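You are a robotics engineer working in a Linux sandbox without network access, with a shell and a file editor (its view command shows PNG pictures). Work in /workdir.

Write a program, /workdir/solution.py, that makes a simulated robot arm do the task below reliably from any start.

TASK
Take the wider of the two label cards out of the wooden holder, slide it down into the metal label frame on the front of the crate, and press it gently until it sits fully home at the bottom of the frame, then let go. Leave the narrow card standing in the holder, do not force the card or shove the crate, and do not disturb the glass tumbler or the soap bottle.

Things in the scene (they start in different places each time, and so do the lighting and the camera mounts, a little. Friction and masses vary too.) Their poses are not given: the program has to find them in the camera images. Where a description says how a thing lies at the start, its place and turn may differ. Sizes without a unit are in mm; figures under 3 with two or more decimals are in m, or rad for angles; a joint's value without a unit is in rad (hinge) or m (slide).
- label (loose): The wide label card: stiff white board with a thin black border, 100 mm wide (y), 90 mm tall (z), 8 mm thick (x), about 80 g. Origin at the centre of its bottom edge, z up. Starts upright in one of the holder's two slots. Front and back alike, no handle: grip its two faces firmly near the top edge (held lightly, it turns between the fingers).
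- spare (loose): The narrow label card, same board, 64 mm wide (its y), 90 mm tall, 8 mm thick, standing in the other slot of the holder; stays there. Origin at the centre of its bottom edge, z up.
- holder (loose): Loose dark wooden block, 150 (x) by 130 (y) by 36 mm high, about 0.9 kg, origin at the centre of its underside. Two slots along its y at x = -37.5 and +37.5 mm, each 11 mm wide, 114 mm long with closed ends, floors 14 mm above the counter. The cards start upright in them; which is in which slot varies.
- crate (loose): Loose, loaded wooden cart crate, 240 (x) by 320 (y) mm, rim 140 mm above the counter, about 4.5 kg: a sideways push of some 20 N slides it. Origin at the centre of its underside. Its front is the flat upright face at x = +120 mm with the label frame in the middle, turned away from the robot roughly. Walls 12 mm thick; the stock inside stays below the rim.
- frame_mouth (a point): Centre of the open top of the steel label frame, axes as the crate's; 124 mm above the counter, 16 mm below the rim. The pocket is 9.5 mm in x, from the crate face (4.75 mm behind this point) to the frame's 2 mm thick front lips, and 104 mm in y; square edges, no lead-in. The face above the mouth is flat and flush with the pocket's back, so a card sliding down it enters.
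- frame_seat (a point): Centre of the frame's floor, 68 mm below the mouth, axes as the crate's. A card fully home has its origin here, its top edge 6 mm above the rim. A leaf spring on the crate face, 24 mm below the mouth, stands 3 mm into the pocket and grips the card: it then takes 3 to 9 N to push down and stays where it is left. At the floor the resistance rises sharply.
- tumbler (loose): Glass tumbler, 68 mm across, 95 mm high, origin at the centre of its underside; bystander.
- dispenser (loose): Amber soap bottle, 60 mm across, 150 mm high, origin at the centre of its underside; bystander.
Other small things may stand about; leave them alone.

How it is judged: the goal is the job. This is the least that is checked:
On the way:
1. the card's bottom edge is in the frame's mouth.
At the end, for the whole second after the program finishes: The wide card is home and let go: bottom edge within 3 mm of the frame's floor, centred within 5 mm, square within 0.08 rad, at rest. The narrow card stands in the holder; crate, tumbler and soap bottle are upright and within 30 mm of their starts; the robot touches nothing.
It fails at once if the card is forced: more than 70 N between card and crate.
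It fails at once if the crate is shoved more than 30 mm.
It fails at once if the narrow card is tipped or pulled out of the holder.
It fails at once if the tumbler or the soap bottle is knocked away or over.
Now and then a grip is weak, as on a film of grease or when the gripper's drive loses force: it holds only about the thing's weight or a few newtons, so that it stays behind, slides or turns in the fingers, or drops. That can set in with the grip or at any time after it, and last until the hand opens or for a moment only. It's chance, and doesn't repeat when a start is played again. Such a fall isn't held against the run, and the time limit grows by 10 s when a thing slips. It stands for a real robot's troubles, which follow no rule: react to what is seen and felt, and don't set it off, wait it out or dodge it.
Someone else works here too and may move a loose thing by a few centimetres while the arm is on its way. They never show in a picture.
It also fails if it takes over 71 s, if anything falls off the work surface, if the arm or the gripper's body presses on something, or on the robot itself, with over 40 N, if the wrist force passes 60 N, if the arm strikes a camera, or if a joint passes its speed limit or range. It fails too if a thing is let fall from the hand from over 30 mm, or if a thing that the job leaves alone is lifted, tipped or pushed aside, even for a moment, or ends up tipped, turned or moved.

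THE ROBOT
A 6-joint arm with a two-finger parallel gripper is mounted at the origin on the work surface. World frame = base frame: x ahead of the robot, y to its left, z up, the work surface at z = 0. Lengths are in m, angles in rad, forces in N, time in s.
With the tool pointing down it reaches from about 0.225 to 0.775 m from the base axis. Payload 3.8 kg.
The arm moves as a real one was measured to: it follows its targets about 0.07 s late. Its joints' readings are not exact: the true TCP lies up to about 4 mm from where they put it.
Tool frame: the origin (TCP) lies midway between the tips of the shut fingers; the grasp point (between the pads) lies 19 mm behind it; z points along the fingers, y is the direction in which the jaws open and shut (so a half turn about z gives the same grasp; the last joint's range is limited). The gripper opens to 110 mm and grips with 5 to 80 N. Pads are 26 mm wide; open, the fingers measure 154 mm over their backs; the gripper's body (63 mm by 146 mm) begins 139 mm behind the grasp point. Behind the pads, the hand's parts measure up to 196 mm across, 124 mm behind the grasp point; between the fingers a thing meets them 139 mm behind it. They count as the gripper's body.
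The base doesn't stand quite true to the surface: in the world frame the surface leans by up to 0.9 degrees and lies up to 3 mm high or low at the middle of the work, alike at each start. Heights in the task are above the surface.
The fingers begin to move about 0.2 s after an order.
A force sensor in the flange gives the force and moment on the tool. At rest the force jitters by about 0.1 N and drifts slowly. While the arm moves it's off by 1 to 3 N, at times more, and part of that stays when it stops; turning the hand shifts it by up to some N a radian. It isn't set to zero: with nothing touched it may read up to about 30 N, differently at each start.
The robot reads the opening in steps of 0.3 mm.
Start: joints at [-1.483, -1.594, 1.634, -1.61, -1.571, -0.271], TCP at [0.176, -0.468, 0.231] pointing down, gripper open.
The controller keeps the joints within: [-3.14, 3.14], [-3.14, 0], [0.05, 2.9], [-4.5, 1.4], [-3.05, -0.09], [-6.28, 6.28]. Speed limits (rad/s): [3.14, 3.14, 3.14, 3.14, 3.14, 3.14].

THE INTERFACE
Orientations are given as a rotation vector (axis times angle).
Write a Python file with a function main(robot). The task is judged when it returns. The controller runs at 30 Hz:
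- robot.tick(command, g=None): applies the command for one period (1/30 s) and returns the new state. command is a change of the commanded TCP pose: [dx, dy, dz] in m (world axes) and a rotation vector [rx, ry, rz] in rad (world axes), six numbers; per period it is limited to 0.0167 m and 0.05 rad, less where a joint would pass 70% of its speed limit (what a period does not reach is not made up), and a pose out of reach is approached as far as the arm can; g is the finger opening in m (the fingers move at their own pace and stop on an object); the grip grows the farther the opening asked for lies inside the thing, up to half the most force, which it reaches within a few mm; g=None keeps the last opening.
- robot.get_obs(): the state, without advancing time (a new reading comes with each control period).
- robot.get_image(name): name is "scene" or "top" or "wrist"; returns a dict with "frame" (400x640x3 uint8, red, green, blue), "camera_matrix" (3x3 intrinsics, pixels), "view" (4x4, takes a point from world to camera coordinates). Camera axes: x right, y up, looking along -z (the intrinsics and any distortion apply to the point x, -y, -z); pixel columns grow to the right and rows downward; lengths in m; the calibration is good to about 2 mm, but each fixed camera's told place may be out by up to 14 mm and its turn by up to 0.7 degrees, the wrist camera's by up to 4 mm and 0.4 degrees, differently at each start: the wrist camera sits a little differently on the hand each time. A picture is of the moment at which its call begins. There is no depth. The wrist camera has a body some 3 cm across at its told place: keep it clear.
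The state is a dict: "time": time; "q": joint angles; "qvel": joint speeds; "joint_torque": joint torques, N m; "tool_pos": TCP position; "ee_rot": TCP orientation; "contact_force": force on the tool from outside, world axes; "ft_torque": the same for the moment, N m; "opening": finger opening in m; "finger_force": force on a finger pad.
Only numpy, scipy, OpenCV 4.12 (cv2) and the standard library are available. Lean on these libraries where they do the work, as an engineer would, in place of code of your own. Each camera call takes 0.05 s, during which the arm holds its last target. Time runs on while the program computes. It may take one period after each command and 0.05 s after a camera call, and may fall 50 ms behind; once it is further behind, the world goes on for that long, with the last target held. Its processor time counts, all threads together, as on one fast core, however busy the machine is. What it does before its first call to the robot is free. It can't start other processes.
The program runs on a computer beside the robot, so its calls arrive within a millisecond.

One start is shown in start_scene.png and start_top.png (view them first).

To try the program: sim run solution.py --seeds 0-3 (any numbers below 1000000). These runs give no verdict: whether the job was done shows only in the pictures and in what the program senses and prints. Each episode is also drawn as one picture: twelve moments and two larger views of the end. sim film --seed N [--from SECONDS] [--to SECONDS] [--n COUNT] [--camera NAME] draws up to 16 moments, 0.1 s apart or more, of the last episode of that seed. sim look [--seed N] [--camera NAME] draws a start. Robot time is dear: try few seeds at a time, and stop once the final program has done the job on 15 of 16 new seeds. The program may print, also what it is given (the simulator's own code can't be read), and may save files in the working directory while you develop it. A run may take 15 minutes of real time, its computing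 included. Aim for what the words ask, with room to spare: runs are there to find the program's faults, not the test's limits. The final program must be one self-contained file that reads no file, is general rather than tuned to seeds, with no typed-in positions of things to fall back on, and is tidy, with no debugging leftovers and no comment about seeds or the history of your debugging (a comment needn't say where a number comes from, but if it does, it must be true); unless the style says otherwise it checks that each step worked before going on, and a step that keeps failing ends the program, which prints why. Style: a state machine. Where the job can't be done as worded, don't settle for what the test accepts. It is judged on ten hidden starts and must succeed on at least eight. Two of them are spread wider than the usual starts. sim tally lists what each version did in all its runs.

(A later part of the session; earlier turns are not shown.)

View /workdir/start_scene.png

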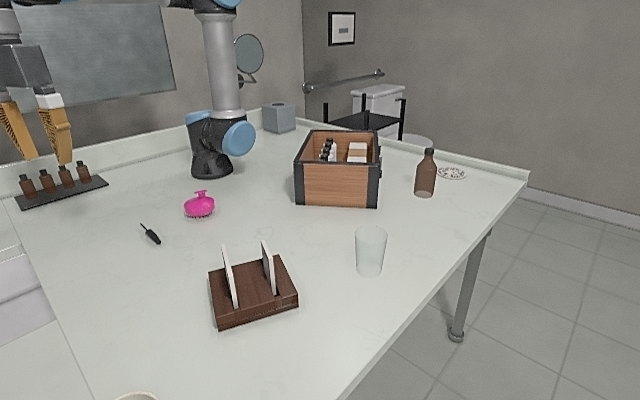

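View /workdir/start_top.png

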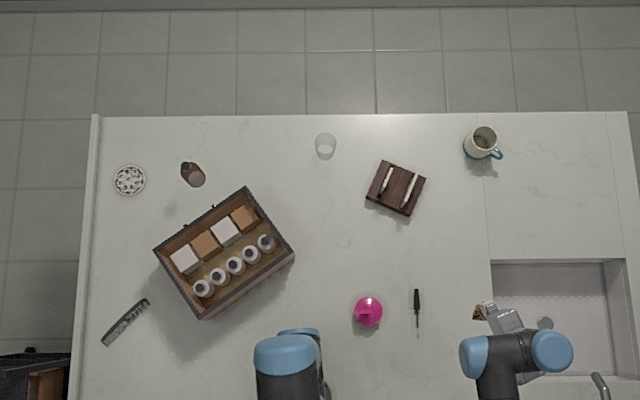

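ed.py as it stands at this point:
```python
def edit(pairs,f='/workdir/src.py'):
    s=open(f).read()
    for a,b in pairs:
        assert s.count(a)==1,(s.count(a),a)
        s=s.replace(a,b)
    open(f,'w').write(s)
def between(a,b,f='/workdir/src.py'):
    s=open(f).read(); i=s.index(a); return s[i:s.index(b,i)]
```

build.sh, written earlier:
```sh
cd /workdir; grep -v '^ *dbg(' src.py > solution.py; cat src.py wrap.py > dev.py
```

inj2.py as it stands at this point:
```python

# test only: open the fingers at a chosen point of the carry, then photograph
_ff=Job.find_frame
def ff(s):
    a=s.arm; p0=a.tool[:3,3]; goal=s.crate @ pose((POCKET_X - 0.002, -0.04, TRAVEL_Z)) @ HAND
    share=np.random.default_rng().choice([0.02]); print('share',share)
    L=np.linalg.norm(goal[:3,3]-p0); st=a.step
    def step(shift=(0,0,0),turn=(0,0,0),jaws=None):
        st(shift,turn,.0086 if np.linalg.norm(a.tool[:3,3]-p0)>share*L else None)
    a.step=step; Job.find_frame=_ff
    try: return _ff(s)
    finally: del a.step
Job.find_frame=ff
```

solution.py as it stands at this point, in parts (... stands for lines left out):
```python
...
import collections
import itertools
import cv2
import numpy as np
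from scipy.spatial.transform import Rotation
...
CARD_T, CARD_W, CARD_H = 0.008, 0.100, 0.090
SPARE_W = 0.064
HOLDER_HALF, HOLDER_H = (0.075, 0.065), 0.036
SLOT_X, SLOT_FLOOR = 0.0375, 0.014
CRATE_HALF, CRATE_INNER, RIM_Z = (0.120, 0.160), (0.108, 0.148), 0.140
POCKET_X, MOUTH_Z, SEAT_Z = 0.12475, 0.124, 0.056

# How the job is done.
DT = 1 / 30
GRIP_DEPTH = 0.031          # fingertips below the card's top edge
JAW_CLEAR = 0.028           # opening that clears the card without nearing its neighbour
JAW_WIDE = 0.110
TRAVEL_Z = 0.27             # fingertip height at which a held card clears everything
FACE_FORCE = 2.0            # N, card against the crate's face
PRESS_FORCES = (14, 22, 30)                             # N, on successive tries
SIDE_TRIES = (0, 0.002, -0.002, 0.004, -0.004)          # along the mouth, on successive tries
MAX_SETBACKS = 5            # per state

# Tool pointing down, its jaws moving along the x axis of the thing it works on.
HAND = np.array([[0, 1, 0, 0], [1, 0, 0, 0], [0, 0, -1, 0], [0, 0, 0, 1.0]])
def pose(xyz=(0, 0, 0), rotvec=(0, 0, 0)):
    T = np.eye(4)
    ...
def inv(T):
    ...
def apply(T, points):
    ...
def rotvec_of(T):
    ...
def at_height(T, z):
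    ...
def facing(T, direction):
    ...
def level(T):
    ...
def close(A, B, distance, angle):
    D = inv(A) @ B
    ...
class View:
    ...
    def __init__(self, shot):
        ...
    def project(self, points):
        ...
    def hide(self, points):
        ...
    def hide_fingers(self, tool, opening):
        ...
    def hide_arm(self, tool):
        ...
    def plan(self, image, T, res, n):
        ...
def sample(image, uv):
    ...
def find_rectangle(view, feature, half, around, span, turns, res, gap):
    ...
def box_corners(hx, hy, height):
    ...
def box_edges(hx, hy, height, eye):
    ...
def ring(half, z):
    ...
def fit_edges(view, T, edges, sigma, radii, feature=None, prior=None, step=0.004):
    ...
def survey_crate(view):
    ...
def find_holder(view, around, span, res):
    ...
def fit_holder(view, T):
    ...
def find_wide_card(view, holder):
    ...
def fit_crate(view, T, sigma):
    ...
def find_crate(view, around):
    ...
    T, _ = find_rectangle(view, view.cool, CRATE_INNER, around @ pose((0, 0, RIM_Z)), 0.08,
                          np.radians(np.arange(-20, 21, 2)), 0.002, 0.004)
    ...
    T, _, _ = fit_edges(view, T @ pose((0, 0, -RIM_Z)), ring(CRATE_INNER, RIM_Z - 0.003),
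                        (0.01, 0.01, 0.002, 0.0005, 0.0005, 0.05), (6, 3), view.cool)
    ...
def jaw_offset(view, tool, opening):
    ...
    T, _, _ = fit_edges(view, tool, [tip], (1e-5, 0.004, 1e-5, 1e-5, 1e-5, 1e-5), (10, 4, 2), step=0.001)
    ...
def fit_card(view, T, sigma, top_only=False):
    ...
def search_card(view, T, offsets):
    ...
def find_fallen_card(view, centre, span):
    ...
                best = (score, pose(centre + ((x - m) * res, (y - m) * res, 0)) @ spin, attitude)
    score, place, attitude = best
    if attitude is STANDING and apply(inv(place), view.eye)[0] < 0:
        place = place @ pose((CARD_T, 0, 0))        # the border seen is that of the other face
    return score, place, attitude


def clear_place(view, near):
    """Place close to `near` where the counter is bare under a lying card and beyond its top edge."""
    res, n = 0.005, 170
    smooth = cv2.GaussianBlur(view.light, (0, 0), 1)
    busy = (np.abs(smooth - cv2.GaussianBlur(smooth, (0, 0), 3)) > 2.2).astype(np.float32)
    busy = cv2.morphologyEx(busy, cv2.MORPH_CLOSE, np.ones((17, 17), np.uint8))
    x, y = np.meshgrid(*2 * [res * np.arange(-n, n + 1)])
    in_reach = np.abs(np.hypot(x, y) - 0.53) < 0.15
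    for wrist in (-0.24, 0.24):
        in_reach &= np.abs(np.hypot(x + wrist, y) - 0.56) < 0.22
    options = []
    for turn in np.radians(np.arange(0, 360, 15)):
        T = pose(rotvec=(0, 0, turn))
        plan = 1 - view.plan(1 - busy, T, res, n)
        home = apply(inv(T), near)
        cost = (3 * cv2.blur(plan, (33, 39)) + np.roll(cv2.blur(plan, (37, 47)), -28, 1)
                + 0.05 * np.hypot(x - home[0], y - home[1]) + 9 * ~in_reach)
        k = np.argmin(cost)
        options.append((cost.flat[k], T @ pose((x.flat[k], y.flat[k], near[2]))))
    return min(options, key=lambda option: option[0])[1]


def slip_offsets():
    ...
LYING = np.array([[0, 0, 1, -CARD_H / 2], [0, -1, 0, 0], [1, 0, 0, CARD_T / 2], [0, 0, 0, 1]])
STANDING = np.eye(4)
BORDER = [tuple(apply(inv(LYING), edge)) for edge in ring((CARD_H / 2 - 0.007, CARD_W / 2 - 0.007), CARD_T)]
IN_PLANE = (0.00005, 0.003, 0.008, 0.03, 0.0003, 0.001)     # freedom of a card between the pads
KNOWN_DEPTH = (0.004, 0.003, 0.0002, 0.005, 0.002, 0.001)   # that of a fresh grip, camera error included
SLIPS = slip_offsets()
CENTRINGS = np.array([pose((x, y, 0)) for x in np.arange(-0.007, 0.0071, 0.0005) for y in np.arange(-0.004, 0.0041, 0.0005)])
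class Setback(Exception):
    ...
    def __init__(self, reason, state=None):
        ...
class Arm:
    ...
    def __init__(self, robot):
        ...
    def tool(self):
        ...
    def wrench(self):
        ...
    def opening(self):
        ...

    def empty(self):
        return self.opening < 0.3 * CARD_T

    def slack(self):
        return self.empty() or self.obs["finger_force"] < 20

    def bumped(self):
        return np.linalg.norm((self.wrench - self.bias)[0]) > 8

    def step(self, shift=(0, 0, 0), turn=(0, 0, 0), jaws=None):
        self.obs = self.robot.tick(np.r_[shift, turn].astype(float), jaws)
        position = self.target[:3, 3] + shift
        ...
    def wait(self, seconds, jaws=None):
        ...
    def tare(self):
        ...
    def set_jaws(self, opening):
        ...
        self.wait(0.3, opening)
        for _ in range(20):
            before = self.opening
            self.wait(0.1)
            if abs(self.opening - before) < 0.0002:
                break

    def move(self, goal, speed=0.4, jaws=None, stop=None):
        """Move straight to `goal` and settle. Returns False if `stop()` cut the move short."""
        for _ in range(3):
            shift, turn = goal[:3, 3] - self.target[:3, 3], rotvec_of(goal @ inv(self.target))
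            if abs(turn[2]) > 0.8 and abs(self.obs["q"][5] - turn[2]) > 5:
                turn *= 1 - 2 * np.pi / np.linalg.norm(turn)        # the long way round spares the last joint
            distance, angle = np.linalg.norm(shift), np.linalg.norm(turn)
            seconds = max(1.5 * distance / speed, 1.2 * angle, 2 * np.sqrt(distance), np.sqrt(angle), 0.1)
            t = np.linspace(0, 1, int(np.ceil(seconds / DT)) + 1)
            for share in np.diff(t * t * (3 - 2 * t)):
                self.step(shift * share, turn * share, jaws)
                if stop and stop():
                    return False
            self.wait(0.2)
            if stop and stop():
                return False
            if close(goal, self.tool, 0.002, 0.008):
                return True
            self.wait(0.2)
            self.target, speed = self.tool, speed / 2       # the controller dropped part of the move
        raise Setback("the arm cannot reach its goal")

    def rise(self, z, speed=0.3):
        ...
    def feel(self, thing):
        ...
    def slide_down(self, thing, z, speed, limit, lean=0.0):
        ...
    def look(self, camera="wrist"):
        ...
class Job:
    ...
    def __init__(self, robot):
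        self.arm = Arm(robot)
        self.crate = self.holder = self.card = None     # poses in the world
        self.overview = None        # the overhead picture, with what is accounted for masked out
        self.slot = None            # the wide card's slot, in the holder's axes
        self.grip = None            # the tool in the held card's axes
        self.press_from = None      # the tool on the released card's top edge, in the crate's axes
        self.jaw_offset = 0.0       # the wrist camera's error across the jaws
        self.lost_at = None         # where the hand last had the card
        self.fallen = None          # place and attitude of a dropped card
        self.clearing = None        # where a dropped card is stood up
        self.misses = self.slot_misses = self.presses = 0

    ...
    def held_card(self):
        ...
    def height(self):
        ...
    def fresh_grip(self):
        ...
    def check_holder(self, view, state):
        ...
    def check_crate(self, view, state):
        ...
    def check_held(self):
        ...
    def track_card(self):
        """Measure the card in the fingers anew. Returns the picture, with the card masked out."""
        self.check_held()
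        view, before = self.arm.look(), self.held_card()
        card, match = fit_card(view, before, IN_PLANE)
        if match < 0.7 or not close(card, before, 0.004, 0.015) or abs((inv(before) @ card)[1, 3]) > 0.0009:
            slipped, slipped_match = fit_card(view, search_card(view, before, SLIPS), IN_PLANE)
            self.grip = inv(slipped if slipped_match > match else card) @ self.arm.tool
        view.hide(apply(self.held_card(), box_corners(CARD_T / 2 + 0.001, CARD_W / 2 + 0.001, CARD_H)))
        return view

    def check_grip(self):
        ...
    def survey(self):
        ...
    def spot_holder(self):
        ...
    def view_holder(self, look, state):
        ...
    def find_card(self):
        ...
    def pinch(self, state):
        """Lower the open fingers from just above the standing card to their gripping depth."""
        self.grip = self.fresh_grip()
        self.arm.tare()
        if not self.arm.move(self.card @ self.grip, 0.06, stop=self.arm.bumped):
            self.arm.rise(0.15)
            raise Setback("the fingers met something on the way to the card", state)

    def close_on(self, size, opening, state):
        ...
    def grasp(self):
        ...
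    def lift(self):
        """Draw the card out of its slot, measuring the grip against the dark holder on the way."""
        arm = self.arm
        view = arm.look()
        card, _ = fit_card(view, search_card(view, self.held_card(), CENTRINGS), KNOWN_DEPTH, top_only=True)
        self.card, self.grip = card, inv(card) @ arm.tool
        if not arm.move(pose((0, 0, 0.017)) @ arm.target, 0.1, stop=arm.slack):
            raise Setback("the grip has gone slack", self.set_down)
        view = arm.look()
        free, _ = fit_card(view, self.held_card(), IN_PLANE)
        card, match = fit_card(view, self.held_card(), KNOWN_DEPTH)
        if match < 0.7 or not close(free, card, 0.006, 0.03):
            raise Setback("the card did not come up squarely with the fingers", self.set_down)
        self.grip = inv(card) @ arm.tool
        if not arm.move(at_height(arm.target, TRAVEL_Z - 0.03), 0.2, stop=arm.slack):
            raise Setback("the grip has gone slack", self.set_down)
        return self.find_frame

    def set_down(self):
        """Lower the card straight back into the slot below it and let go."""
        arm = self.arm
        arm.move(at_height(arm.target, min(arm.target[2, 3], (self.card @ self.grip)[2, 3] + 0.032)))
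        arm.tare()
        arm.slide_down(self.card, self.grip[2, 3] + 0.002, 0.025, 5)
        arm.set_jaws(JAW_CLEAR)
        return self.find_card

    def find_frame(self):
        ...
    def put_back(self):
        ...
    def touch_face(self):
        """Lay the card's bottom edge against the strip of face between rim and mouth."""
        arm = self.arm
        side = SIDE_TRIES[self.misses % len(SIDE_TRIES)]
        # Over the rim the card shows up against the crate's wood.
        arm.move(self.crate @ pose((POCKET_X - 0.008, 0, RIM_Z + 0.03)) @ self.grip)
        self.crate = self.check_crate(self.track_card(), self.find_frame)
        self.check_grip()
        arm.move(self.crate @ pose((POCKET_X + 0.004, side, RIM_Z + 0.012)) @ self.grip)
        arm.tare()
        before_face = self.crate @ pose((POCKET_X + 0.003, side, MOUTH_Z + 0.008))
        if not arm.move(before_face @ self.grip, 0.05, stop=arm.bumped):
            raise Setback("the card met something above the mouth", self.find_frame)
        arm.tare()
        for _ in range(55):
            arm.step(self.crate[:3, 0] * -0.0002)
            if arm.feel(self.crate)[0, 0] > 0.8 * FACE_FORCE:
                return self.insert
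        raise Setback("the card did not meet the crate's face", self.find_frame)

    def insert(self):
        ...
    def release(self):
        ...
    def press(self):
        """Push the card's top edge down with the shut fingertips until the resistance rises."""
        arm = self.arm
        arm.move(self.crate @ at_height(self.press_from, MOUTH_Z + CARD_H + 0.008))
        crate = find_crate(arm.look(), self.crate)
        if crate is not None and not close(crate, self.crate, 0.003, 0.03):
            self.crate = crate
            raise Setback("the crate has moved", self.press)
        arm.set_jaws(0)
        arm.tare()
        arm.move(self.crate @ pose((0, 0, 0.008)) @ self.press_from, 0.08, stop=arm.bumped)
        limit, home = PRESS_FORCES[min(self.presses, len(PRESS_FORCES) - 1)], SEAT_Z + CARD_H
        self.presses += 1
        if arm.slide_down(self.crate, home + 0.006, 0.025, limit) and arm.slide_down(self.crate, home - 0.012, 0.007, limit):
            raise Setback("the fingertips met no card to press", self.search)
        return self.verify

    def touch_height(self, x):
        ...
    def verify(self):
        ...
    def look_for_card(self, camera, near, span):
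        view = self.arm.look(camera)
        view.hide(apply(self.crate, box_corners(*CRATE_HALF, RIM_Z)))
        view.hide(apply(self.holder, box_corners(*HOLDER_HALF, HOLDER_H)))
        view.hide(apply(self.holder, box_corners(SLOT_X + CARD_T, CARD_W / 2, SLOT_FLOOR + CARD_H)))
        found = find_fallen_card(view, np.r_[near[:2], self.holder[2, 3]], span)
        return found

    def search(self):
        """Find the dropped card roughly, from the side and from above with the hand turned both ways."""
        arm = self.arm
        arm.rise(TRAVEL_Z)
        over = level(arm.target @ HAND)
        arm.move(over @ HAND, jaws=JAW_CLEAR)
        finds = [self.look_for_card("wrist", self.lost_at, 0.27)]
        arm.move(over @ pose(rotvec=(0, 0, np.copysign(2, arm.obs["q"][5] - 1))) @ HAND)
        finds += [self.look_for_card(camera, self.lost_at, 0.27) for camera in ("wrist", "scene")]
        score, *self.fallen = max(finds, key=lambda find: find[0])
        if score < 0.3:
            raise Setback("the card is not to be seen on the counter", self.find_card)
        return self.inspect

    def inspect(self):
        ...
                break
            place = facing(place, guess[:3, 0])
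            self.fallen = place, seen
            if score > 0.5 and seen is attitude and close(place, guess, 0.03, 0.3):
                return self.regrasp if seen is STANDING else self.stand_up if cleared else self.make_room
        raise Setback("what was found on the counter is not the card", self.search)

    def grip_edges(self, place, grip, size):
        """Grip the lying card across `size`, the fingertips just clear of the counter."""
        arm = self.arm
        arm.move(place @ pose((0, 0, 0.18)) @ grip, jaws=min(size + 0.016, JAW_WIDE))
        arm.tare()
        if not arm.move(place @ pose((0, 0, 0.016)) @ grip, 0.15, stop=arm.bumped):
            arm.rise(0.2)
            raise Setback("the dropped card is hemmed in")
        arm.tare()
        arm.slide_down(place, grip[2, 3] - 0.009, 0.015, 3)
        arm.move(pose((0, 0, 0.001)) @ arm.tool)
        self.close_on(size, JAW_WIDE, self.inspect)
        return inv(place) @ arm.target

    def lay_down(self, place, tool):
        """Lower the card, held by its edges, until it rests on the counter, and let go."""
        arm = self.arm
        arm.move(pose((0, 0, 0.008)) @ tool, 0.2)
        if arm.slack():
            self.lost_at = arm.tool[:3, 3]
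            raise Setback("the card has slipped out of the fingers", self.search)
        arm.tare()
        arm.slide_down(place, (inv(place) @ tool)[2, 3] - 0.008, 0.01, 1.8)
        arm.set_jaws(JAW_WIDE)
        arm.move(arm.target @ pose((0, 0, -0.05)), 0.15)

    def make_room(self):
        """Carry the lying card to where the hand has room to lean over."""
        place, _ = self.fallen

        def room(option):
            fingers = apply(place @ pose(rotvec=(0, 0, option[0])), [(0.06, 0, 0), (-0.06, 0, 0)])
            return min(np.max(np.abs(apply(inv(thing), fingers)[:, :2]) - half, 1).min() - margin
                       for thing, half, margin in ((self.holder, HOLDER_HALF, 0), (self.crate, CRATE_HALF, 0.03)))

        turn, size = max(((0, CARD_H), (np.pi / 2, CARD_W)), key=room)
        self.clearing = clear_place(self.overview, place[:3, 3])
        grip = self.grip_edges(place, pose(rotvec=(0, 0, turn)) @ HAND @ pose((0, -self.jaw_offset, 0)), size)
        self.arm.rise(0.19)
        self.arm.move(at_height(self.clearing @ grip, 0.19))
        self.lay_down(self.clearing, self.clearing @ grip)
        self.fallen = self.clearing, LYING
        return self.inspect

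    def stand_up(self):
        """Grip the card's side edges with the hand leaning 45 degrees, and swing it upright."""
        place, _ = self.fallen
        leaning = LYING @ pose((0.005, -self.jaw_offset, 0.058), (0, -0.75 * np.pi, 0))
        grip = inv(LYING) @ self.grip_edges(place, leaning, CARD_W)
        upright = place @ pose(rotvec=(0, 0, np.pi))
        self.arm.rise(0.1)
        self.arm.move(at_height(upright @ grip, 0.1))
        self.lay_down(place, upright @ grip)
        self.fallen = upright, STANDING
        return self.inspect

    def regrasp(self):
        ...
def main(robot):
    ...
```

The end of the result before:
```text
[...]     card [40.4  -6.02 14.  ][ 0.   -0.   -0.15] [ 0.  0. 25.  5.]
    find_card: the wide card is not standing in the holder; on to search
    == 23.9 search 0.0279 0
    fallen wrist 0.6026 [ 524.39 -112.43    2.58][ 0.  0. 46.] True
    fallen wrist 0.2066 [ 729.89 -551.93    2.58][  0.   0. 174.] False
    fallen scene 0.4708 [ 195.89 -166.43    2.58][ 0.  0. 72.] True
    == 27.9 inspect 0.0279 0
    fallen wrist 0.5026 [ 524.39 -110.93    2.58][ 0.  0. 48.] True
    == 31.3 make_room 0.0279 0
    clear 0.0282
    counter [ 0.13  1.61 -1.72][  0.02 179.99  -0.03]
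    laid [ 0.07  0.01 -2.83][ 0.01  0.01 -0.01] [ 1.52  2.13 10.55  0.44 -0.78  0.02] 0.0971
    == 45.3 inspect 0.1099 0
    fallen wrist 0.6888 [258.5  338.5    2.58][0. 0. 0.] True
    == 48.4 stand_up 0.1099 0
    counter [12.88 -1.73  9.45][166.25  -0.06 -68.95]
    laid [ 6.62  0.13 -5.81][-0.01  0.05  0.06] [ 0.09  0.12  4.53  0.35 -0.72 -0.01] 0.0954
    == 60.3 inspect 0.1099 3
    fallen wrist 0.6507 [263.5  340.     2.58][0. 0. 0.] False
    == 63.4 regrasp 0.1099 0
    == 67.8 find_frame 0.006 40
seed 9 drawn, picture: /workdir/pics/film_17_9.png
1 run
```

```bash
cd /workdir; cat > pk.py <<'E'
import pickle,numpy as np,sys
np.set_printoptions(precision=1,suppress=True)
p,l=pickle.load(open(sys.argv[1],'rb'))
F=np.array([o['contact_force'] for o,c,g in l])
from scipy.ndimage import median_filter
D=F-median_filter(F,(91,1))
for (o,c,g),d in zip(l,D):
    if np.linalg.norm(d)>float(sys.argv[2]): print(round(o['time'],2),o['tool_pos']*1e3,d,round(o['opening']*1e3,1),round(o['finger_force']))
E
python3 pk.py data/run_16052709.pkl 9 | awk 'NR%2'; sim film --seed 9 --from 33 --to 68 --n 16
```

```text
36.95 [ 523.3 -109.8    0.9] [-1.5  0.4  9.1] 109.9 5
57.97 [264.3 340.1  78.7] [ 0.7  0.  45.3] 95.4 72
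58.03 [263.1 340.3  74.1] [-18.7   0.4  44.8] 95.4 72
58.1 [263.2 340.4  71.4] [-5.1 -0.2 20.7] 95.4 60
58.17 [263.8 340.4  70.2] [-2.1  0.  15.2] 95.4 57
58.23 [263.9 340.4  70.1] [-3.  -0.  16.4] 95.4 57
58.3 [263.9 340.4  70.2] [-3.1  0.1 16.2] 95.4 57
58.37 [263.9 340.4  70.2] [-3.1  0.2 16.2] 95.4 57
58.43 [263.9 340.4  70.2] [-3.2  0.2 16.3] 95.4 57
58.5 [264.  340.4  70. ] [-4.6  0.3 20.4] 95.4 59
58.57 [264.3 340.3  69.5] [-8.1  1.4 33.9] 95.4 66
58.63 [264.4 340.3  69.4] [-9.4  1.4 35.8] 95.4 67
58.7 [264.4 340.4  69.4] [-9.5  1.2 35.3] 95.4 67
58.77 [264.4 340.4  69.5] [-9.7  1.5 35.1] 95.4 67
58.83 [264.4 340.4  69.5] [-9.5  1.4 35. ] 95.4 67
58.9 [264.3 340.4  69.4] [-9.6  1.3 35.5] 95.4 67
58.97 [264.4 340.4  69.2] [-9.7  1.3 39.5] 95.4 69
59.03 [264.3 340.4  69.6] [-11.1   0.9  30.5] 95.4 65
59.1 [264.2 340.3  69.6] [-10.9   0.8  29.9] 95.4 65
59.17 [264.2 340.3  69.6] [-10.7   0.9  30.2] 95.4 65
picture: /workdir/pics/part_0_9.png
```

View /workdir/pics/part_0_9.png

```bash
cd /workdir; sim film --seed 9 --from 53 --to 60 --n 12 --camera wrist; python3 - <<'E'
import pickle,numpy as np
np.set_printoptions(precision=1,suppress=True)
p,l=pickle.load(open('data/run_16052709.pkl','rb'))
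for o,c,g in l[::4]:
    if 52<o['time']<58.3: print(round(o['time'],2),o['tool_pos']*1e3,o['contact_force'],round(o['opening']*1e3,1),round(o['finger_force']))
E
```

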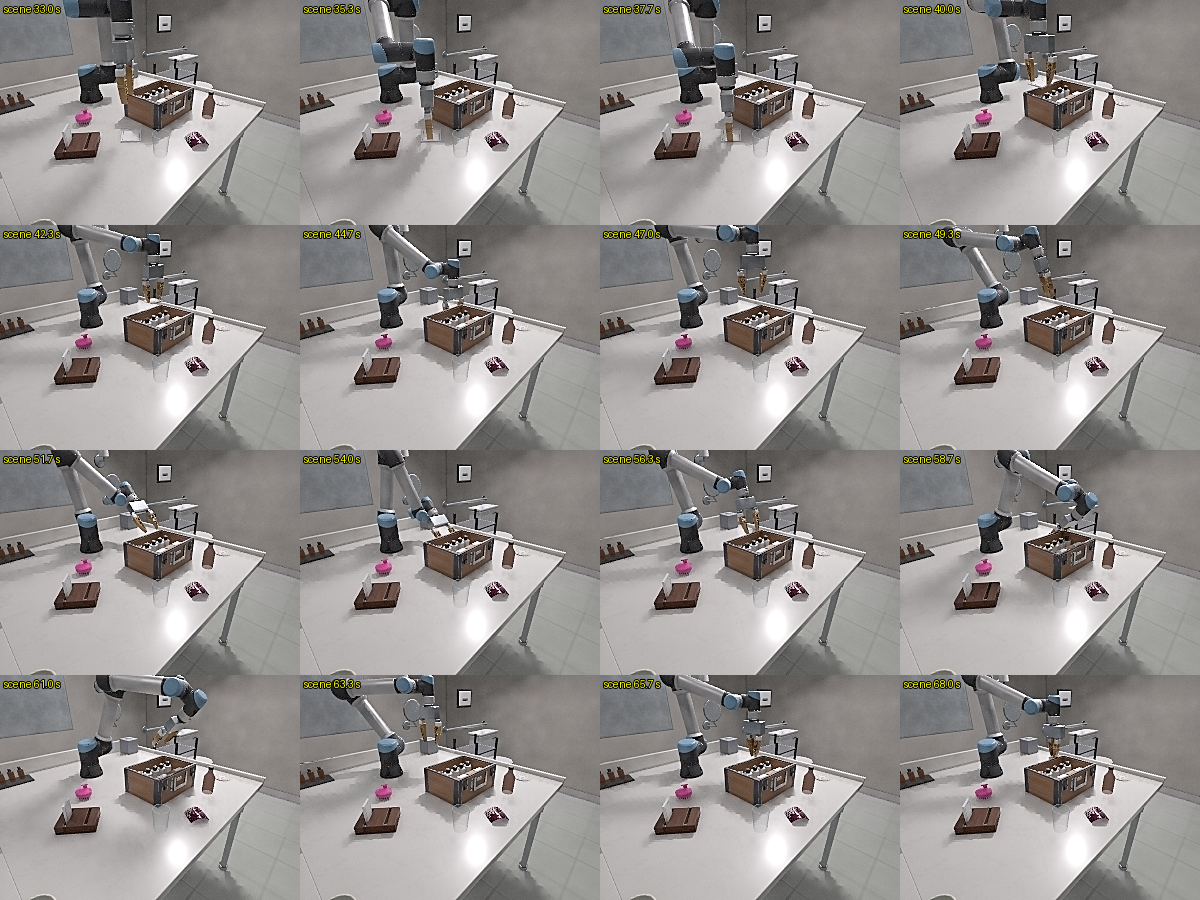

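```text
picture: /workdir/pics/part_1_9.png
52.13 [245.5 340.2  55. ] [-4.7  0.7 -4.7] 109.9 0
52.27 [245.5 340.1  41.6] [-5.2  0.4 -4.1] 109.9 0
52.4 [245.5 340.1  32.2] [-5.4  0.9 -4.4] 109.9 0
52.53 [245.5 340.   27.8] [-5.2  0.3 -4.6] 109.9 0
52.67 [245.5 340.1  27.5] [-5.4  0.5 -3.7] 109.9 0
52.8 [245.5 340.1  27.6] [-5.3  0.6 -3.8] 109.9 0
52.93 [245.5 340.2  27. ] [-5.6  0.4 -3.9] 109.9 0
53.07 [245.5 340.1  25.1] [-5.6  0.5 -3.9] 109.9 0
53.2 [245.5 340.1  23.1] [-5.8  0.7 -4.4] 109.9 0
53.33 [245.5 340.1  21.1] [-5.   0.3 -4.8] 109.9 0
53.47 [245.5 340.1  19.1] [-5.7  0.5 -4.8] 109.9 0
53.6 [245.5 340.1  17.1] [-5.7  0.5 -4.4] 109.9 0
53.73 [245.4 340.1  15.1] [-5.9  0.5 -4.5] 109.9 0
53.87 [245.5 340.1  13.1] [-5.9  1.  -2.4] 109.9 1
54.0 [245.6 340.2  12.2] [-6.3 -0.1  0.1] 109.9 2
54.13 [245.7 340.3  13.1] [-5.9  0.4 -2.5] 109.9 1
54.27 [245.7 340.3  13.1] [-6.   0.4 -2.5] 109.9 1
54.4 [245.7 340.3  13.1] [-6.1  0.4 -2.4] 109.9 1
54.53 [245.7 340.3  13.2] [-5.7  1.1 -2.6] 98.4 4
54.67 [245.7 340.3  13.2] [-5.6  1.  -2.6] 95.4 40
54.8 [245.7 340.3  13.2] [-5.6  1.  -3.3] 95.4 40
54.93 [245.4 339.9  19.7] [-5.   0.7 -7.1] 95.4 40
55.07 [245.5 340.1  42.2] [-7.  -0.4 -5.7] 95.4 40
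55.2 [245.6 340.3  70.6] [-5.5  0.6 -5.6] 95.4 40
55.33 [245.7 340.5  93.3] [-4.8  0.4 -4. ] 95.4 40
55.47 [245.7 340.5 100.2] [-5.6  0.6 -4.7] 95.4 40
55.6 [245.6 340.2 100. ] [-5.7  0.7 -5.2] 95.4 40
55.73 [245.6 340.1  99.6] [-5.5  1.6 -5.7] 95.4 40
55.87 [246.2 340.2  99.5] [-5.6  0.3 -5.9] 95.4 40
56.0 [247.3 340.2  99.5] [-4.9  0.6 -5.4] 95.4 40
56.13 [248.8 340.3  99.6] [-5.7  1.2 -5.1] 95.4 40
56.27 [250.6 340.2  99.6] [-5.9  0.2 -5.8] 95.4 40
56.4 [252.5 340.2  99.8] [-5.4  0.1 -5.8] 95.4 40
56.53 [254.6 340.2  99.8] [-3.9  0.6 -6.1] 95.4 40
56.67 [256.6 340.2  99.9] [-4.3  0.4 -5. ] 95.4 40
56.8 [258.7 340.1  99.9] [-4.5  0.5 -5.9] 95.4 40
56.93 [260.5 340.1  99.9] [-4.4  1.6 -7. ] 95.4 40
57.07 [262.2 340.1  99.8] [-5.1 -0.6 -5.8] 95.4 40
57.2 [263.5 340.2  99.8] [-4.7  0.9 -7.1] 95.4 40
57.33 [264.5 340.1  99.7] [-5.   0.6 -7.5] 95.4 40
57.47 [265.  340.2  99.7] [-4.3  0.6 -7.5] 95.4 40
57.6 [265.  340.2  99.8] [-5.   0.7 -7.5] 95.4 40
57.73 [265.  340.2  99.6] [-5.3  0.6 -6. ] 95.4 40
57.87 [265.2 340.3  90.1] [-3.3  2.1 -5.5] 95.4 40
58.0 [263.3 340.2  76.6] [-25.    4.8  46.9] 95.4 68
58.13 [263.6 340.4  70.6] [-15.4   2.6  23.3] 95.4 56
58.27 [263.9 340.4  70.2] [-16.4   3.1  25.6] 95.4 57
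```

View /workdir/pics/part_1_9.png

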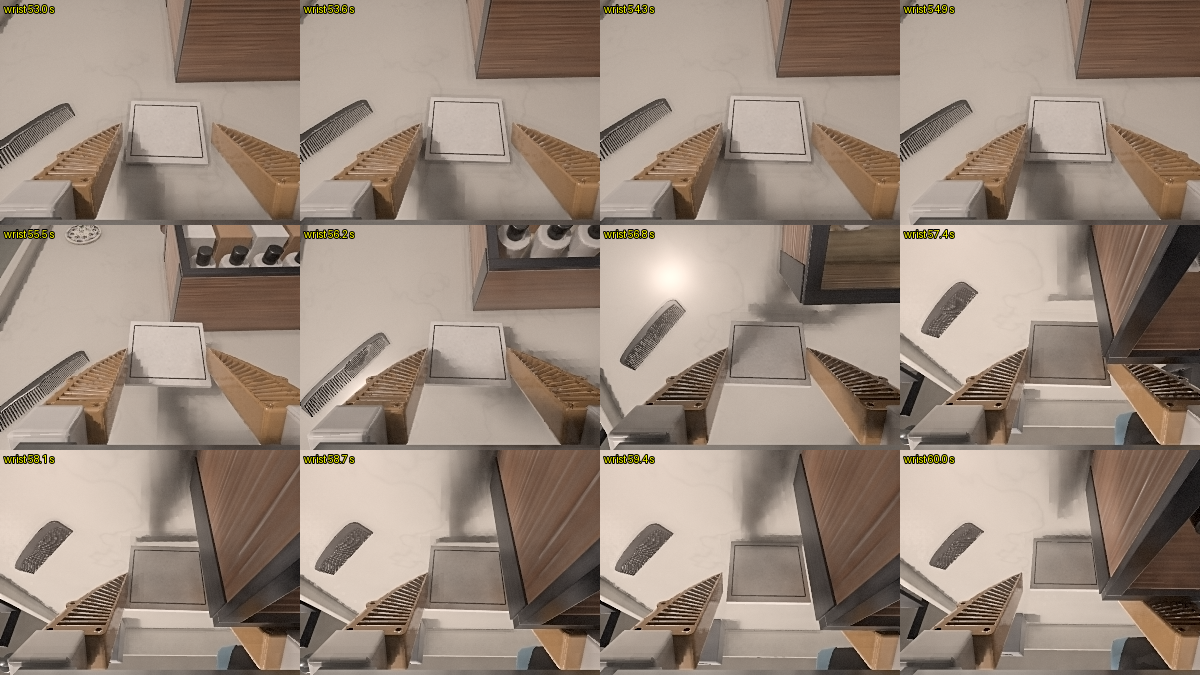

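```bash
cd /workdir; python3 - <<'E'
from ed import *
edit([
(between("def clear_place","    res, n = 0.005"),'''def clear_place(view, near):
    """Place like `near` where the counter is bare under a lying card and beyond its top edge."""
'''),
(between("    in_reach = np.abs","    options = []"),'''    in_reach = np.abs(np.hypot(x, y) - 0.53) < 0.17
    for wrist in (STAND_OFF - 0.24, 0.25):
        in_reach &= np.abs(np.hypot(x + wrist, y) - 0.55) < 0.22
'''),
(between("        home = apply(inv(T), near)","    dbg('clear'"),'''        home = inv(T) @ near
        cost = (3 * np.roll(cv2.blur(plan, (63, 43)), -15, 1) + 9 * ~in_reach
                + 0.05 * np.hypot(x - home[0, 3], y - home[1, 3]) + 0.01 * abs(rotvec_of(home)[2]))
        k = np.argmin(cost)
        options.append((cost.flat[k], T @ pose((x.flat[k], y.flat[k], near[2, 3]))))
'''),
("FACE_FORCE = 2.0 ","STAND_OFF = 0.14            # a dropped card is stood up this far from where it lay\nFACE_FORCE = 2.0 "),
(between("    def bumped(self)","    def step("),'''    def load(self):
        return np.linalg.norm((self.wrench - self.bias)[0])

    def bumped(self):
        return self.load() > 8

'''),
(between("            seconds = max(1.5 * distance","            self.wait(0.2)\n            if stop"),'''            ramp = max(min(speed / 1.2, np.sqrt(distance / 1.2)), min(0.3, np.sqrt(angle / 4)), 0.07)
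            cruise = max(distance / speed, angle / 1.25, ramp)
            shares = np.convolve(*(np.ones(int(np.ceil(t / DT))) for t in (ramp, cruise)))
            crash = max(20, self.load() + 8)
            for share in shares / shares.sum():
                self.step(shift * share, turn * share, jaws)
                crashed, stopped = self.load() > crash, stop and stop()
                if crashed or (stopped and self.bumped()):
                    for _ in range(2):      # take back the target's lead on the arm
                        self.step(-2 * shift * share, -turn * share)
                if crashed:
                    raise Setback("the hand ran into something")
                if stopped:
                    return False
'''),
("def move(self, goal, speed=0.4,","def move(self, goal, speed=0.33,"),
("self.arm.move(self.card @ self.grip, 0.06, stop","self.arm.move(self.card @ self.grip, 0.04, stop"),
("arm.move(before_face @ self.grip, 0.05, stop","arm.move(before_face @ self.grip, 0.03, stop"),
("@ self.press_from, 0.08, stop","@ self.press_from, 0.05, stop"),
("TRAVEL_Z - 0.03), 0.2, stop=arm.slack","TRAVEL_Z - 0.03), 0.15, stop=arm.slack"),
('''            self.grip = inv(slipped if slipped_match > match else card) @ self.arm.tool
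''','''            if max(match, slipped_match) > 0.65:
                self.grip = inv(slipped if slipped_match > match + 0.05 else card) @ self.arm.tool
'''),
("        self.clearing = None  ","        self.decoys = []            # places that were mistaken for it\n        self.clearing = None  "),
('''        found = find_fallen_card(''','''        for decoy in self.decoys:
            view.hide(apply(decoy, box_corners(0.03, 0.03, CARD_T)))
        found = find_fallen_card('''),
(between("        arm.move(over @ pose(rotvec","    def grip_edges"),'''        if finds[0][0] < 0.45:
            arm.move(over @ pose(rotvec=(0, 0, np.copysign(2, arm.obs["q"][5] - 1))) @ HAND)
            score, *found = self.look_for_card("scene", self.lost_at, 0.27)
            finds += [(0.7 * score, *found), self.look_for_card("wrist", self.lost_at, 0.27)]
        score, *self.fallen = max(finds, key=lambda find: find[0])
        if score < 0.25:
            raise Setback("the card is not to be seen on the counter", self.find_card)
        return self.inspect

    def cleared(self, place):
        return self.clearing is not None and close(facing(place, self.clearing[:3, 0]), self.clearing, 0.03, 0.3)

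    def edge_grip(self, place):
        """(room, hand's turn, size across) of the grip on a lying card that best clears holder and crate."""
        options = []
        for turn, size in ((0 if place[:3, 0] @ self.arm.tool[:3, 1] > 0 else np.pi, CARD_H), (-np.pi / 2, CARD_W)):
            fingers = apply(place @ pose(rotvec=(0, 0, turn)), [(0.07, 0, 0), (-0.07, 0, 0)])
            gaps = [np.max(np.abs(apply(inv(thing), fingers)[:, :2]) - half, 1).min() - margin
                    for thing, half, margin in ((self.holder, HOLDER_HALF, 0), (self.crate, CRATE_HALF, 0.03))]
            options.append((min(*gaps, 0.03), turn, size))
        return max(options, key=lambda option: option[::2])

    def inspect(self):
        """Measure the dropped card from close above and decide how to take it."""
        self.arm.rise(0.19)
        for _ in range(3):
            guess, attitude = self.fallen
            if attitude is LYING:
                # A card lands on its bottom edge and topples onward, so its top edge is likely the far one.
                guess = facing(guess, self.clearing[:3, 0] if self.cleared(guess) else guess[:3, 3] - self.lost_at)
                stance = pose(rotvec=(0, 0, self.edge_grip(guess)[1]))
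            else:
                guess = facing(guess, self.crate[:3, 0])
                stance = pose((np.copysign(0.17, (0.5 - np.hypot(*guess[:2, 3])) * guess[:3, 0] @ guess[:3, 3]), 0, 0))
            self.arm.move(guess @ stance @ pose((-0.02, 0.05, 0.19)) @ HAND)
            score, place, seen = self.look_for_card("wrist", guess[:3, 3], 0.1)
            if score < 0.25:
                break
            place = facing(place, guess[:3, 0])
            self.fallen = place, seen
            if score > 0.4 and seen is attitude and close(place, guess, 0.03, 0.3):
                return self.regrasp if seen is STANDING else self.stand_up if self.cleared(place) else self.make_room
        self.decoys.append(self.fallen[0])
        raise Setback("what was found on the counter is not the card", self.search)

'''),
(between("        arm.move(place @ pose((0, 0, 0.18)) @ grip","        dbg('counter'"),'''        arm.move(place @ pose((0, 0, 0.17)) @ grip, jaws=min(size + 0.016, JAW_WIDE))
        arm.tare()
        arm.move(place @ pose((0, 0, 0.014)) @ grip, 0.15)
        arm.tare()
        arm.slide_down(place, grip[2, 3] - 0.009, 0.015, 3)
'''),
("        arm.move(pose((0, 0, 0.008)) @ tool, 0.2)\n","        arm.tare()\n        arm.move(pose((0, 0, 0.007)) @ tool, 0.15)\n"),
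(between("\n        def room(option)","        grip = self.grip_edges(place, pose("),'''        self.clearing = clear_place(self.overview, place)
        if close(place, self.clearing, 0.02, 0.2):
            return self.stand_up
        room, turn, size = self.edge_grip(place)
        if room < 0:
            raise Setback("the dropped card lies too close to the holder or the crate")
'''),
("upright = place @ pose(rotvec=(0, 0, np.pi))","upright = place @ pose((STAND_OFF, 0, 0), (0, 0, np.pi))"),
])
s=open('inj2.py').read()
s=s.replace("        st(shift,turn,.0086 if np.linalg.norm(a.tool[:3,3]-p0)>share*L else None)","        k[0]+=np.linalg.norm(a.tool[:3,3]-p0)>share*L\n        st(shift,turn,.0095 if 0<k[0]<8 else 0)").replace("st=a.step","st=a.step;k=[0]")
open('inj2.py','w').write(s)
E
python3 - <<'E'
import sys; sys.path.insert(0,'/workdir')
from ed import *
edit([("""                if crashed:
                    raise Setback("the hand ran into something")
                if stopped:
                    return False
""","""                if stopped:
                    return False
                if crashed:
                    raise Setback("the hand ran into something")
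""")])
E
sh build.sh; cat dev.py inj2.py > test2.py; cat dev.py inj1.py > test1.py; sim run test2.py --seeds 8,18 | grep -vE "^    (holder|cards|card |closed|crate|jaw|face|entered|final)"; sim run test1.py --seeds 2 | grep -vE "^    (cards|card |crate|holder check)"
```

```text
seed 8: ran (60.12 s, 0.73 s of it while the program computed)
  peaks (forces smoothed over 0.04 s; joint_speed as a share of its limit): {'wrist_N': 14.52, 'joint_speed': 0.6}
  printed:
    LOG data/run_17802899.pkl
    == 0.0 survey 0.1105 0
    == 0.0 spot_holder 0.1105 0
    == 0.0 find_card 0.1105 0
    == 3.4 grasp 0.0279 0
    == 6.6 lift 0.006 40
    lift [-0.03 -1.27  0.  ][-0.38  0.06  0.  ] 0.9184 [-0.   -1.57  0.03][-0.87  0.   -0.01]
    == 8.5 ff 0.006 40
    share 0.02
    ff: the card has slipped out of the fingers; on to search
    == 9.6 search 0.0013 0
    fallen wrist 0.7004 [ 503.72 -269.26    1.42][  0.   0. 114.] True
    == 10.4 inspect 0.0262 0
    fallen wrist 0.6338 [ 503.72 -269.26    1.42][  0.   0. 114.] True
    == 12.5 make_room 0.0279 0
    clear 0.0048
    counter [-0.1   1.06 -0.15][180.    -0.02  -0.05]
    laid [-0.15  0.11  0.46][-0.01 -0.01 -0.02] [ 1.37  1.41  7.92  0.44 -0.53  0.  ] 0.0971
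    == 22.2 inspect 0.1099 0
    fallen wrist 0.6145 [ 544.37 -221.26    1.42][  0.   0. 106.] True
    == 23.7 stand_up 0.1099 0
    counter [12.91  1.17  7.44][166.26  -0.04 -68.94]
    laid [ 0.54 -0.07 -0.55][0.   0.01 0.  ] [-0.06  1.78  4.23  0.13 -1.12  0.29] 0.0954
    == 33.6 inspect 0.1099 0
    fallen wrist 0.5505 [504.28 -89.68   1.42][  0.   0. 110.] False
    == 36.2 regrasp 0.1099 0
    == 40.2 find_frame 0.006 40
    track [-0.    0.47  1.83][-1.01  0.   -0.  ] 0.9792
    slipped [0.   0.44 1.97][-1.03  0.   -0.  ] 0.9792
    == 42.6 touch_face 0.006 40
    track [-0.   -0.05  0.45][-0.01  0.   -0.  ] 0.9792
    == 46.0 insert 0.006 40
    inserted [124.76   0.77  89.05][ 0.01 -0.03  0.32] [ 1.13  0.63  2.4   0.   -0.29  0.  ]
    == 48.5 release 0.006 40
    release [ 0.   -0.08 -1.07][-0.01  0.   -0.  ] 1.0
    == 49.2 press 0.0279 0
    pressed 0.1418 [-2.92  0.09 15.22  0.01  0.96  0.01]
    == 54.8 verify 0.0003 8
    heights 0.1426 0.1366
    done: the card is home, its top edge 5.9 mm above the rim
seed 18: ran (61.11 s, 1.48 s of it while the program computed)
  peaks (forces smoothed over 0.04 s; joint_speed as a share of its limit): {'wrist_N': 13.65, 'joint_speed': 0.65}
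  printed:
    LOG data/run_17802915.pkl
    == 0.0 survey 0.1105 0
    == 0.0 spot_holder 0.1105 0
    == 0.0 find_card 0.1105 0
    == 2.1 grasp 0.0279 0
    == 5.3 lift 0.006 40
    lift [ 0.06 -0.39  0.  ][-0.32  0.02  0.  ] 0.9388 [-0.   -0.51 -0.53][-0.64  0.    0.  ]
    == 7.2 ff 0.006 40
    share 0.02
    ff: the card has slipped out of the fingers; on to search
    == 7.9 search 0.0013 0
    fallen wrist 0.2931 [640.64 -93.32   2.46][ 0.  0. 32.] True
    fallen scene 0.5981 [664.64 -82.82   2.46][  0.   0. 124.] True
    fallen wrist 0.6698 [648.14 -84.32   2.46][  0.   0. 118.] True
    == 11.3 inspect 0.0279 0
    fallen wrist 0.6375 [648.14 -81.32   2.46][  0.   0. 120.] True
    == 13.2 make_room 0.0279 0
    clear 0.0124
    counter [-0.16 -1.6   0.32][179.97   0.03  -0.03]
    laid [ 0.09  0.03 -5.  ][-0.    0.01 -0.  ] [ 1.47 -0.    6.62 -0.34 -0.58  0.07] 0.0995
    == 23.0 inspect 0.1099 0
    fallen wrist 0.8075 [608.5  -93.     2.46][0. 0. 0.] True
    == 24.6 stand_up 0.1099 0
    counter [12.57 -0.99  3.89][166.27   0.09 -68.95]
    laid [ 2.1  -0.03 -1.94][-0.01  0.02  0.01] [-0.09 -0.36  5.73 -0.1  -1.39 -0.31] 0.0954
    == 34.5 inspect 0.1099 0
    fallen wrist 0.634 [462.5  -90.     2.46][0. 0. 0.] False
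    == 37.2 regrasp 0.1099 0
    == 41.0 find_frame 0.006 40
    track [ 0.    1.42 -3.09][ 0.99 -0.    0.01] 1.0
    slipped [ 0.    1.43 -3.03][ 1.   -0.    0.01] 1.0
    == 43.3 touch_face 0.0057 40
    track [ 0.   -0.02  0.4 ][ 0. -0.  0.] 1.0
    == 46.8 insert 0.0057 40
    inserted [124.33  -0.19  84.12][ 0.01 -0.04  0.12] [ 1.27 -0.16  2.86 -0.03 -0.43  0.01]
    == 49.6 release 0.0057 40
    release [-0.   -0.14  1.07][ 0.04 -0.   -0.  ] 0.9333
    == 50.2 press 0.0279 0
    pressed 0.1401 [-6.87 -0.76 12.15 -0.25  2.12  0.  ]
    == 55.9 verify 0.0003 9
    heights 0.1422 0.1364
    done: the card is home, its top edge 5.8 mm above the rim
seed 8 drawn, picture: /workdir/pics/film_19_8.png
seed 18 drawn, picture: /workdir/pics/film_19_18.png
2 run
seed 2: ran (68.02 s, 0.22 s of it while the program computed)
  peaks (forces smoothed over 0.04 s; joint_speed as a share of its limit): {'wrist_N': 15.38, 'joint_speed': 0.58}
  printed:
    LOG data/run_17886268.pkl
    == 0.0 survey 0.1105 0
    == 0.0 spot_holder 0.1105 0
    == 0.0 find_card 0.1105 0
    holder [ 450.15 -212.49    1.26][ 0.03  0.25 48.76]
    jaw -0.0008
    == 1.8 grasp 0.0279 0
    == 4.9 lift 0.006 40
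    closed [ 0.47  0.18 -0.  ][0. 0. 0.]
    lift [ 1.72 -2.61 -0.01][-0.    0.07 -0.  ] 0.9 [  0.    -0.27 -15.55][-0.03  0.   -0.  ]
    lift: the card did not come up squarely with the fingers; on to set_down
    == 5.8 set_down 0.0087 0
    == 7.6 find_card 0.0279 0
    holder [ 449.96 -212.34    1.22][ 0.04  0.13 48.73]
    jaw -0.0005
    == 9.3 grasp 0.0279 0
    == 12.4 lift 0.006 40
    closed [-0.1   0.24  0.  ][-0.01 -0.   -0.  ]
    lift [-0.06  0.3  -0.  ][ 0.17  0.02 -0.  ] 1.0 [-0.    0.31  0.34][ 0.23  0.   -0.  ]
    lift: the grip has gone slack; on to set_down
    == 13.5 set_down 0.006 40
    == 16.0 find_card 0.0279 0
    holder [ 449.96 -212.34    1.89][-0.05  0.4  48.87]
    jaw -0.0004
    == 17.6 grasp 0.0279 0
    == 20.8 lift 0.006 40
    closed [-0.17 -0.16 -0.  ][-0.  0. -0.]
    lift [-0.05  0.11 -0.  ][ 0.08  0.02 -0.  ] 1.0 [-0.    0.11  0.11][ 0.11  0.   -0.  ]
    == 22.7 find_frame 0.006 40
    track [-0.   -0.17  1.9 ][-0.19  0.   -0.  ] 0.898
    find_frame: the wrist camera does not find the crate; on to find_frame
    == 24.4 find_frame 0.006 40
    track [-0.   -0.16  1.91][-0.19  0.   -0.  ] 0.9184
    find_frame: the wrist camera does not find the crate; on to find_frame
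    == 24.9 find_frame 0.006 40
    track [-0.   -0.15  1.79][-0.2  0.  -0. ] 0.9388
    find_frame: the wrist camera does not find the crate; on to find_frame
    == 25.3 find_frame 0.006 40
    track [-0.   -0.16  1.91][-0.19  0.   -0.  ] 0.898
    find_frame: the wrist camera does not find the crate; on to find_frame
    == 25.7 find_frame 0.006 40
    track [-0.   -0.16  1.9 ][-0.19  0.   -0.  ] 0.9184
    find_frame: INJECTED; on to put_back
    == 26.1 put_back 0.006 40
    track [ 0.    0.38 -2.1 ][0.06 0.   0.  ] 0.96
    holder [ 450.21 -212.65    1.3 ][ 0.01  0.24 48.82]
    track [-0.    0.07 -0.88][ 0.01  0.   -0.  ] 1.0
    put_back: the card caught on the holder; on to put_back
    == 30.6 put_back 0.006 40
    track [ 0.    0.45 -2.06][0.1 0.  0. ] 0.96
    holder [ 449.97 -212.37    1.22][ 0.03  0.17 48.78]
    track [-0.    0.17 -0.92][ 0.07  0.   -0.  ] 1.0
    == 36.9 find_card 0.0279 0
    holder [ 450.5  -212.83    1.48][-0.05  0.25 48.66]
    jaw -0.0004
    == 38.5 grasp 0.0279 0
    == 41.7 lift 0.006 40
    closed [-0.18 -0.31 -0.  ][ 0.  0. -0.]
    lift [-0.06  0.22 -0.  ][ 0.14  0.01 -0.  ] 1.0 [-0.    0.23  0.34][ 0.19  0.   -0.  ]
    == 43.5 find_frame 0.006 40
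    track [-0.   -0.    0.08][-0.33  0.   -0.  ] 0.8776
    == 45.3 touch_face 0.006 40
    track [-0.    0.07  0.05][-0.24  0.   -0.  ] 0.8776
    face [123.79   3.98 131.94][-0. -0.  0.] [ 1.6   0.14 -0.63 -0.01 -0.49  0.05]
    == 48.5 insert 0.006 40
    caught [123.81   3.94 119.8 ][-0.02 -0.08  0.09] [ 0.63 -2.46  6.8  -0.75 -0.2  -0.  ]
    insert: the card caught on the frame's mouth; on to touch_face
    == 50.1 touch_face 0.006 40
    track [ 0.    0.54 -0.07][ 0.26 -0.    0.  ] 0.86
    face [123.69  -0.01 131.96][-0.   -0.02 -0.  ] [ 2.04  0.24 -0.99  0.06 -0.76  0.01]
    == 53.3 insert 0.006 40
    entered [123.7   -0.09 116.94][ 0.   -0.05 -0.  ] [ 2.21 -0.25  0.69  0.02 -0.86  0.01]
    inserted [123.53  -0.13  87.22][ 0.01 -0.03  0.01] [ 0.5   0.2   2.97 -0.   -0.23  0.01]
    == 56.2 release 0.0084 1
    release [-0.   -0.61 15.57][-0.24 -0.   -0.01] 1.0
    == 56.9 press 0.0279 0
    pressed 0.1429 [-2.96 -0.6  16.04 -0.1   1.03  0.01]
    == 62.6 verify 0.0003 8
    heights 0.1437 0.1377
    final [-0.01 -1.41 -0.03][ 0.   -0.    0.07] [21.  0. 19.  5.] [21.  0. 19.  5.]
    done: the card is home, its top edge 6.0 mm above the rim
seed 2 drawn, picture: /workdir/pics/film_20_2.png
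1 run
```

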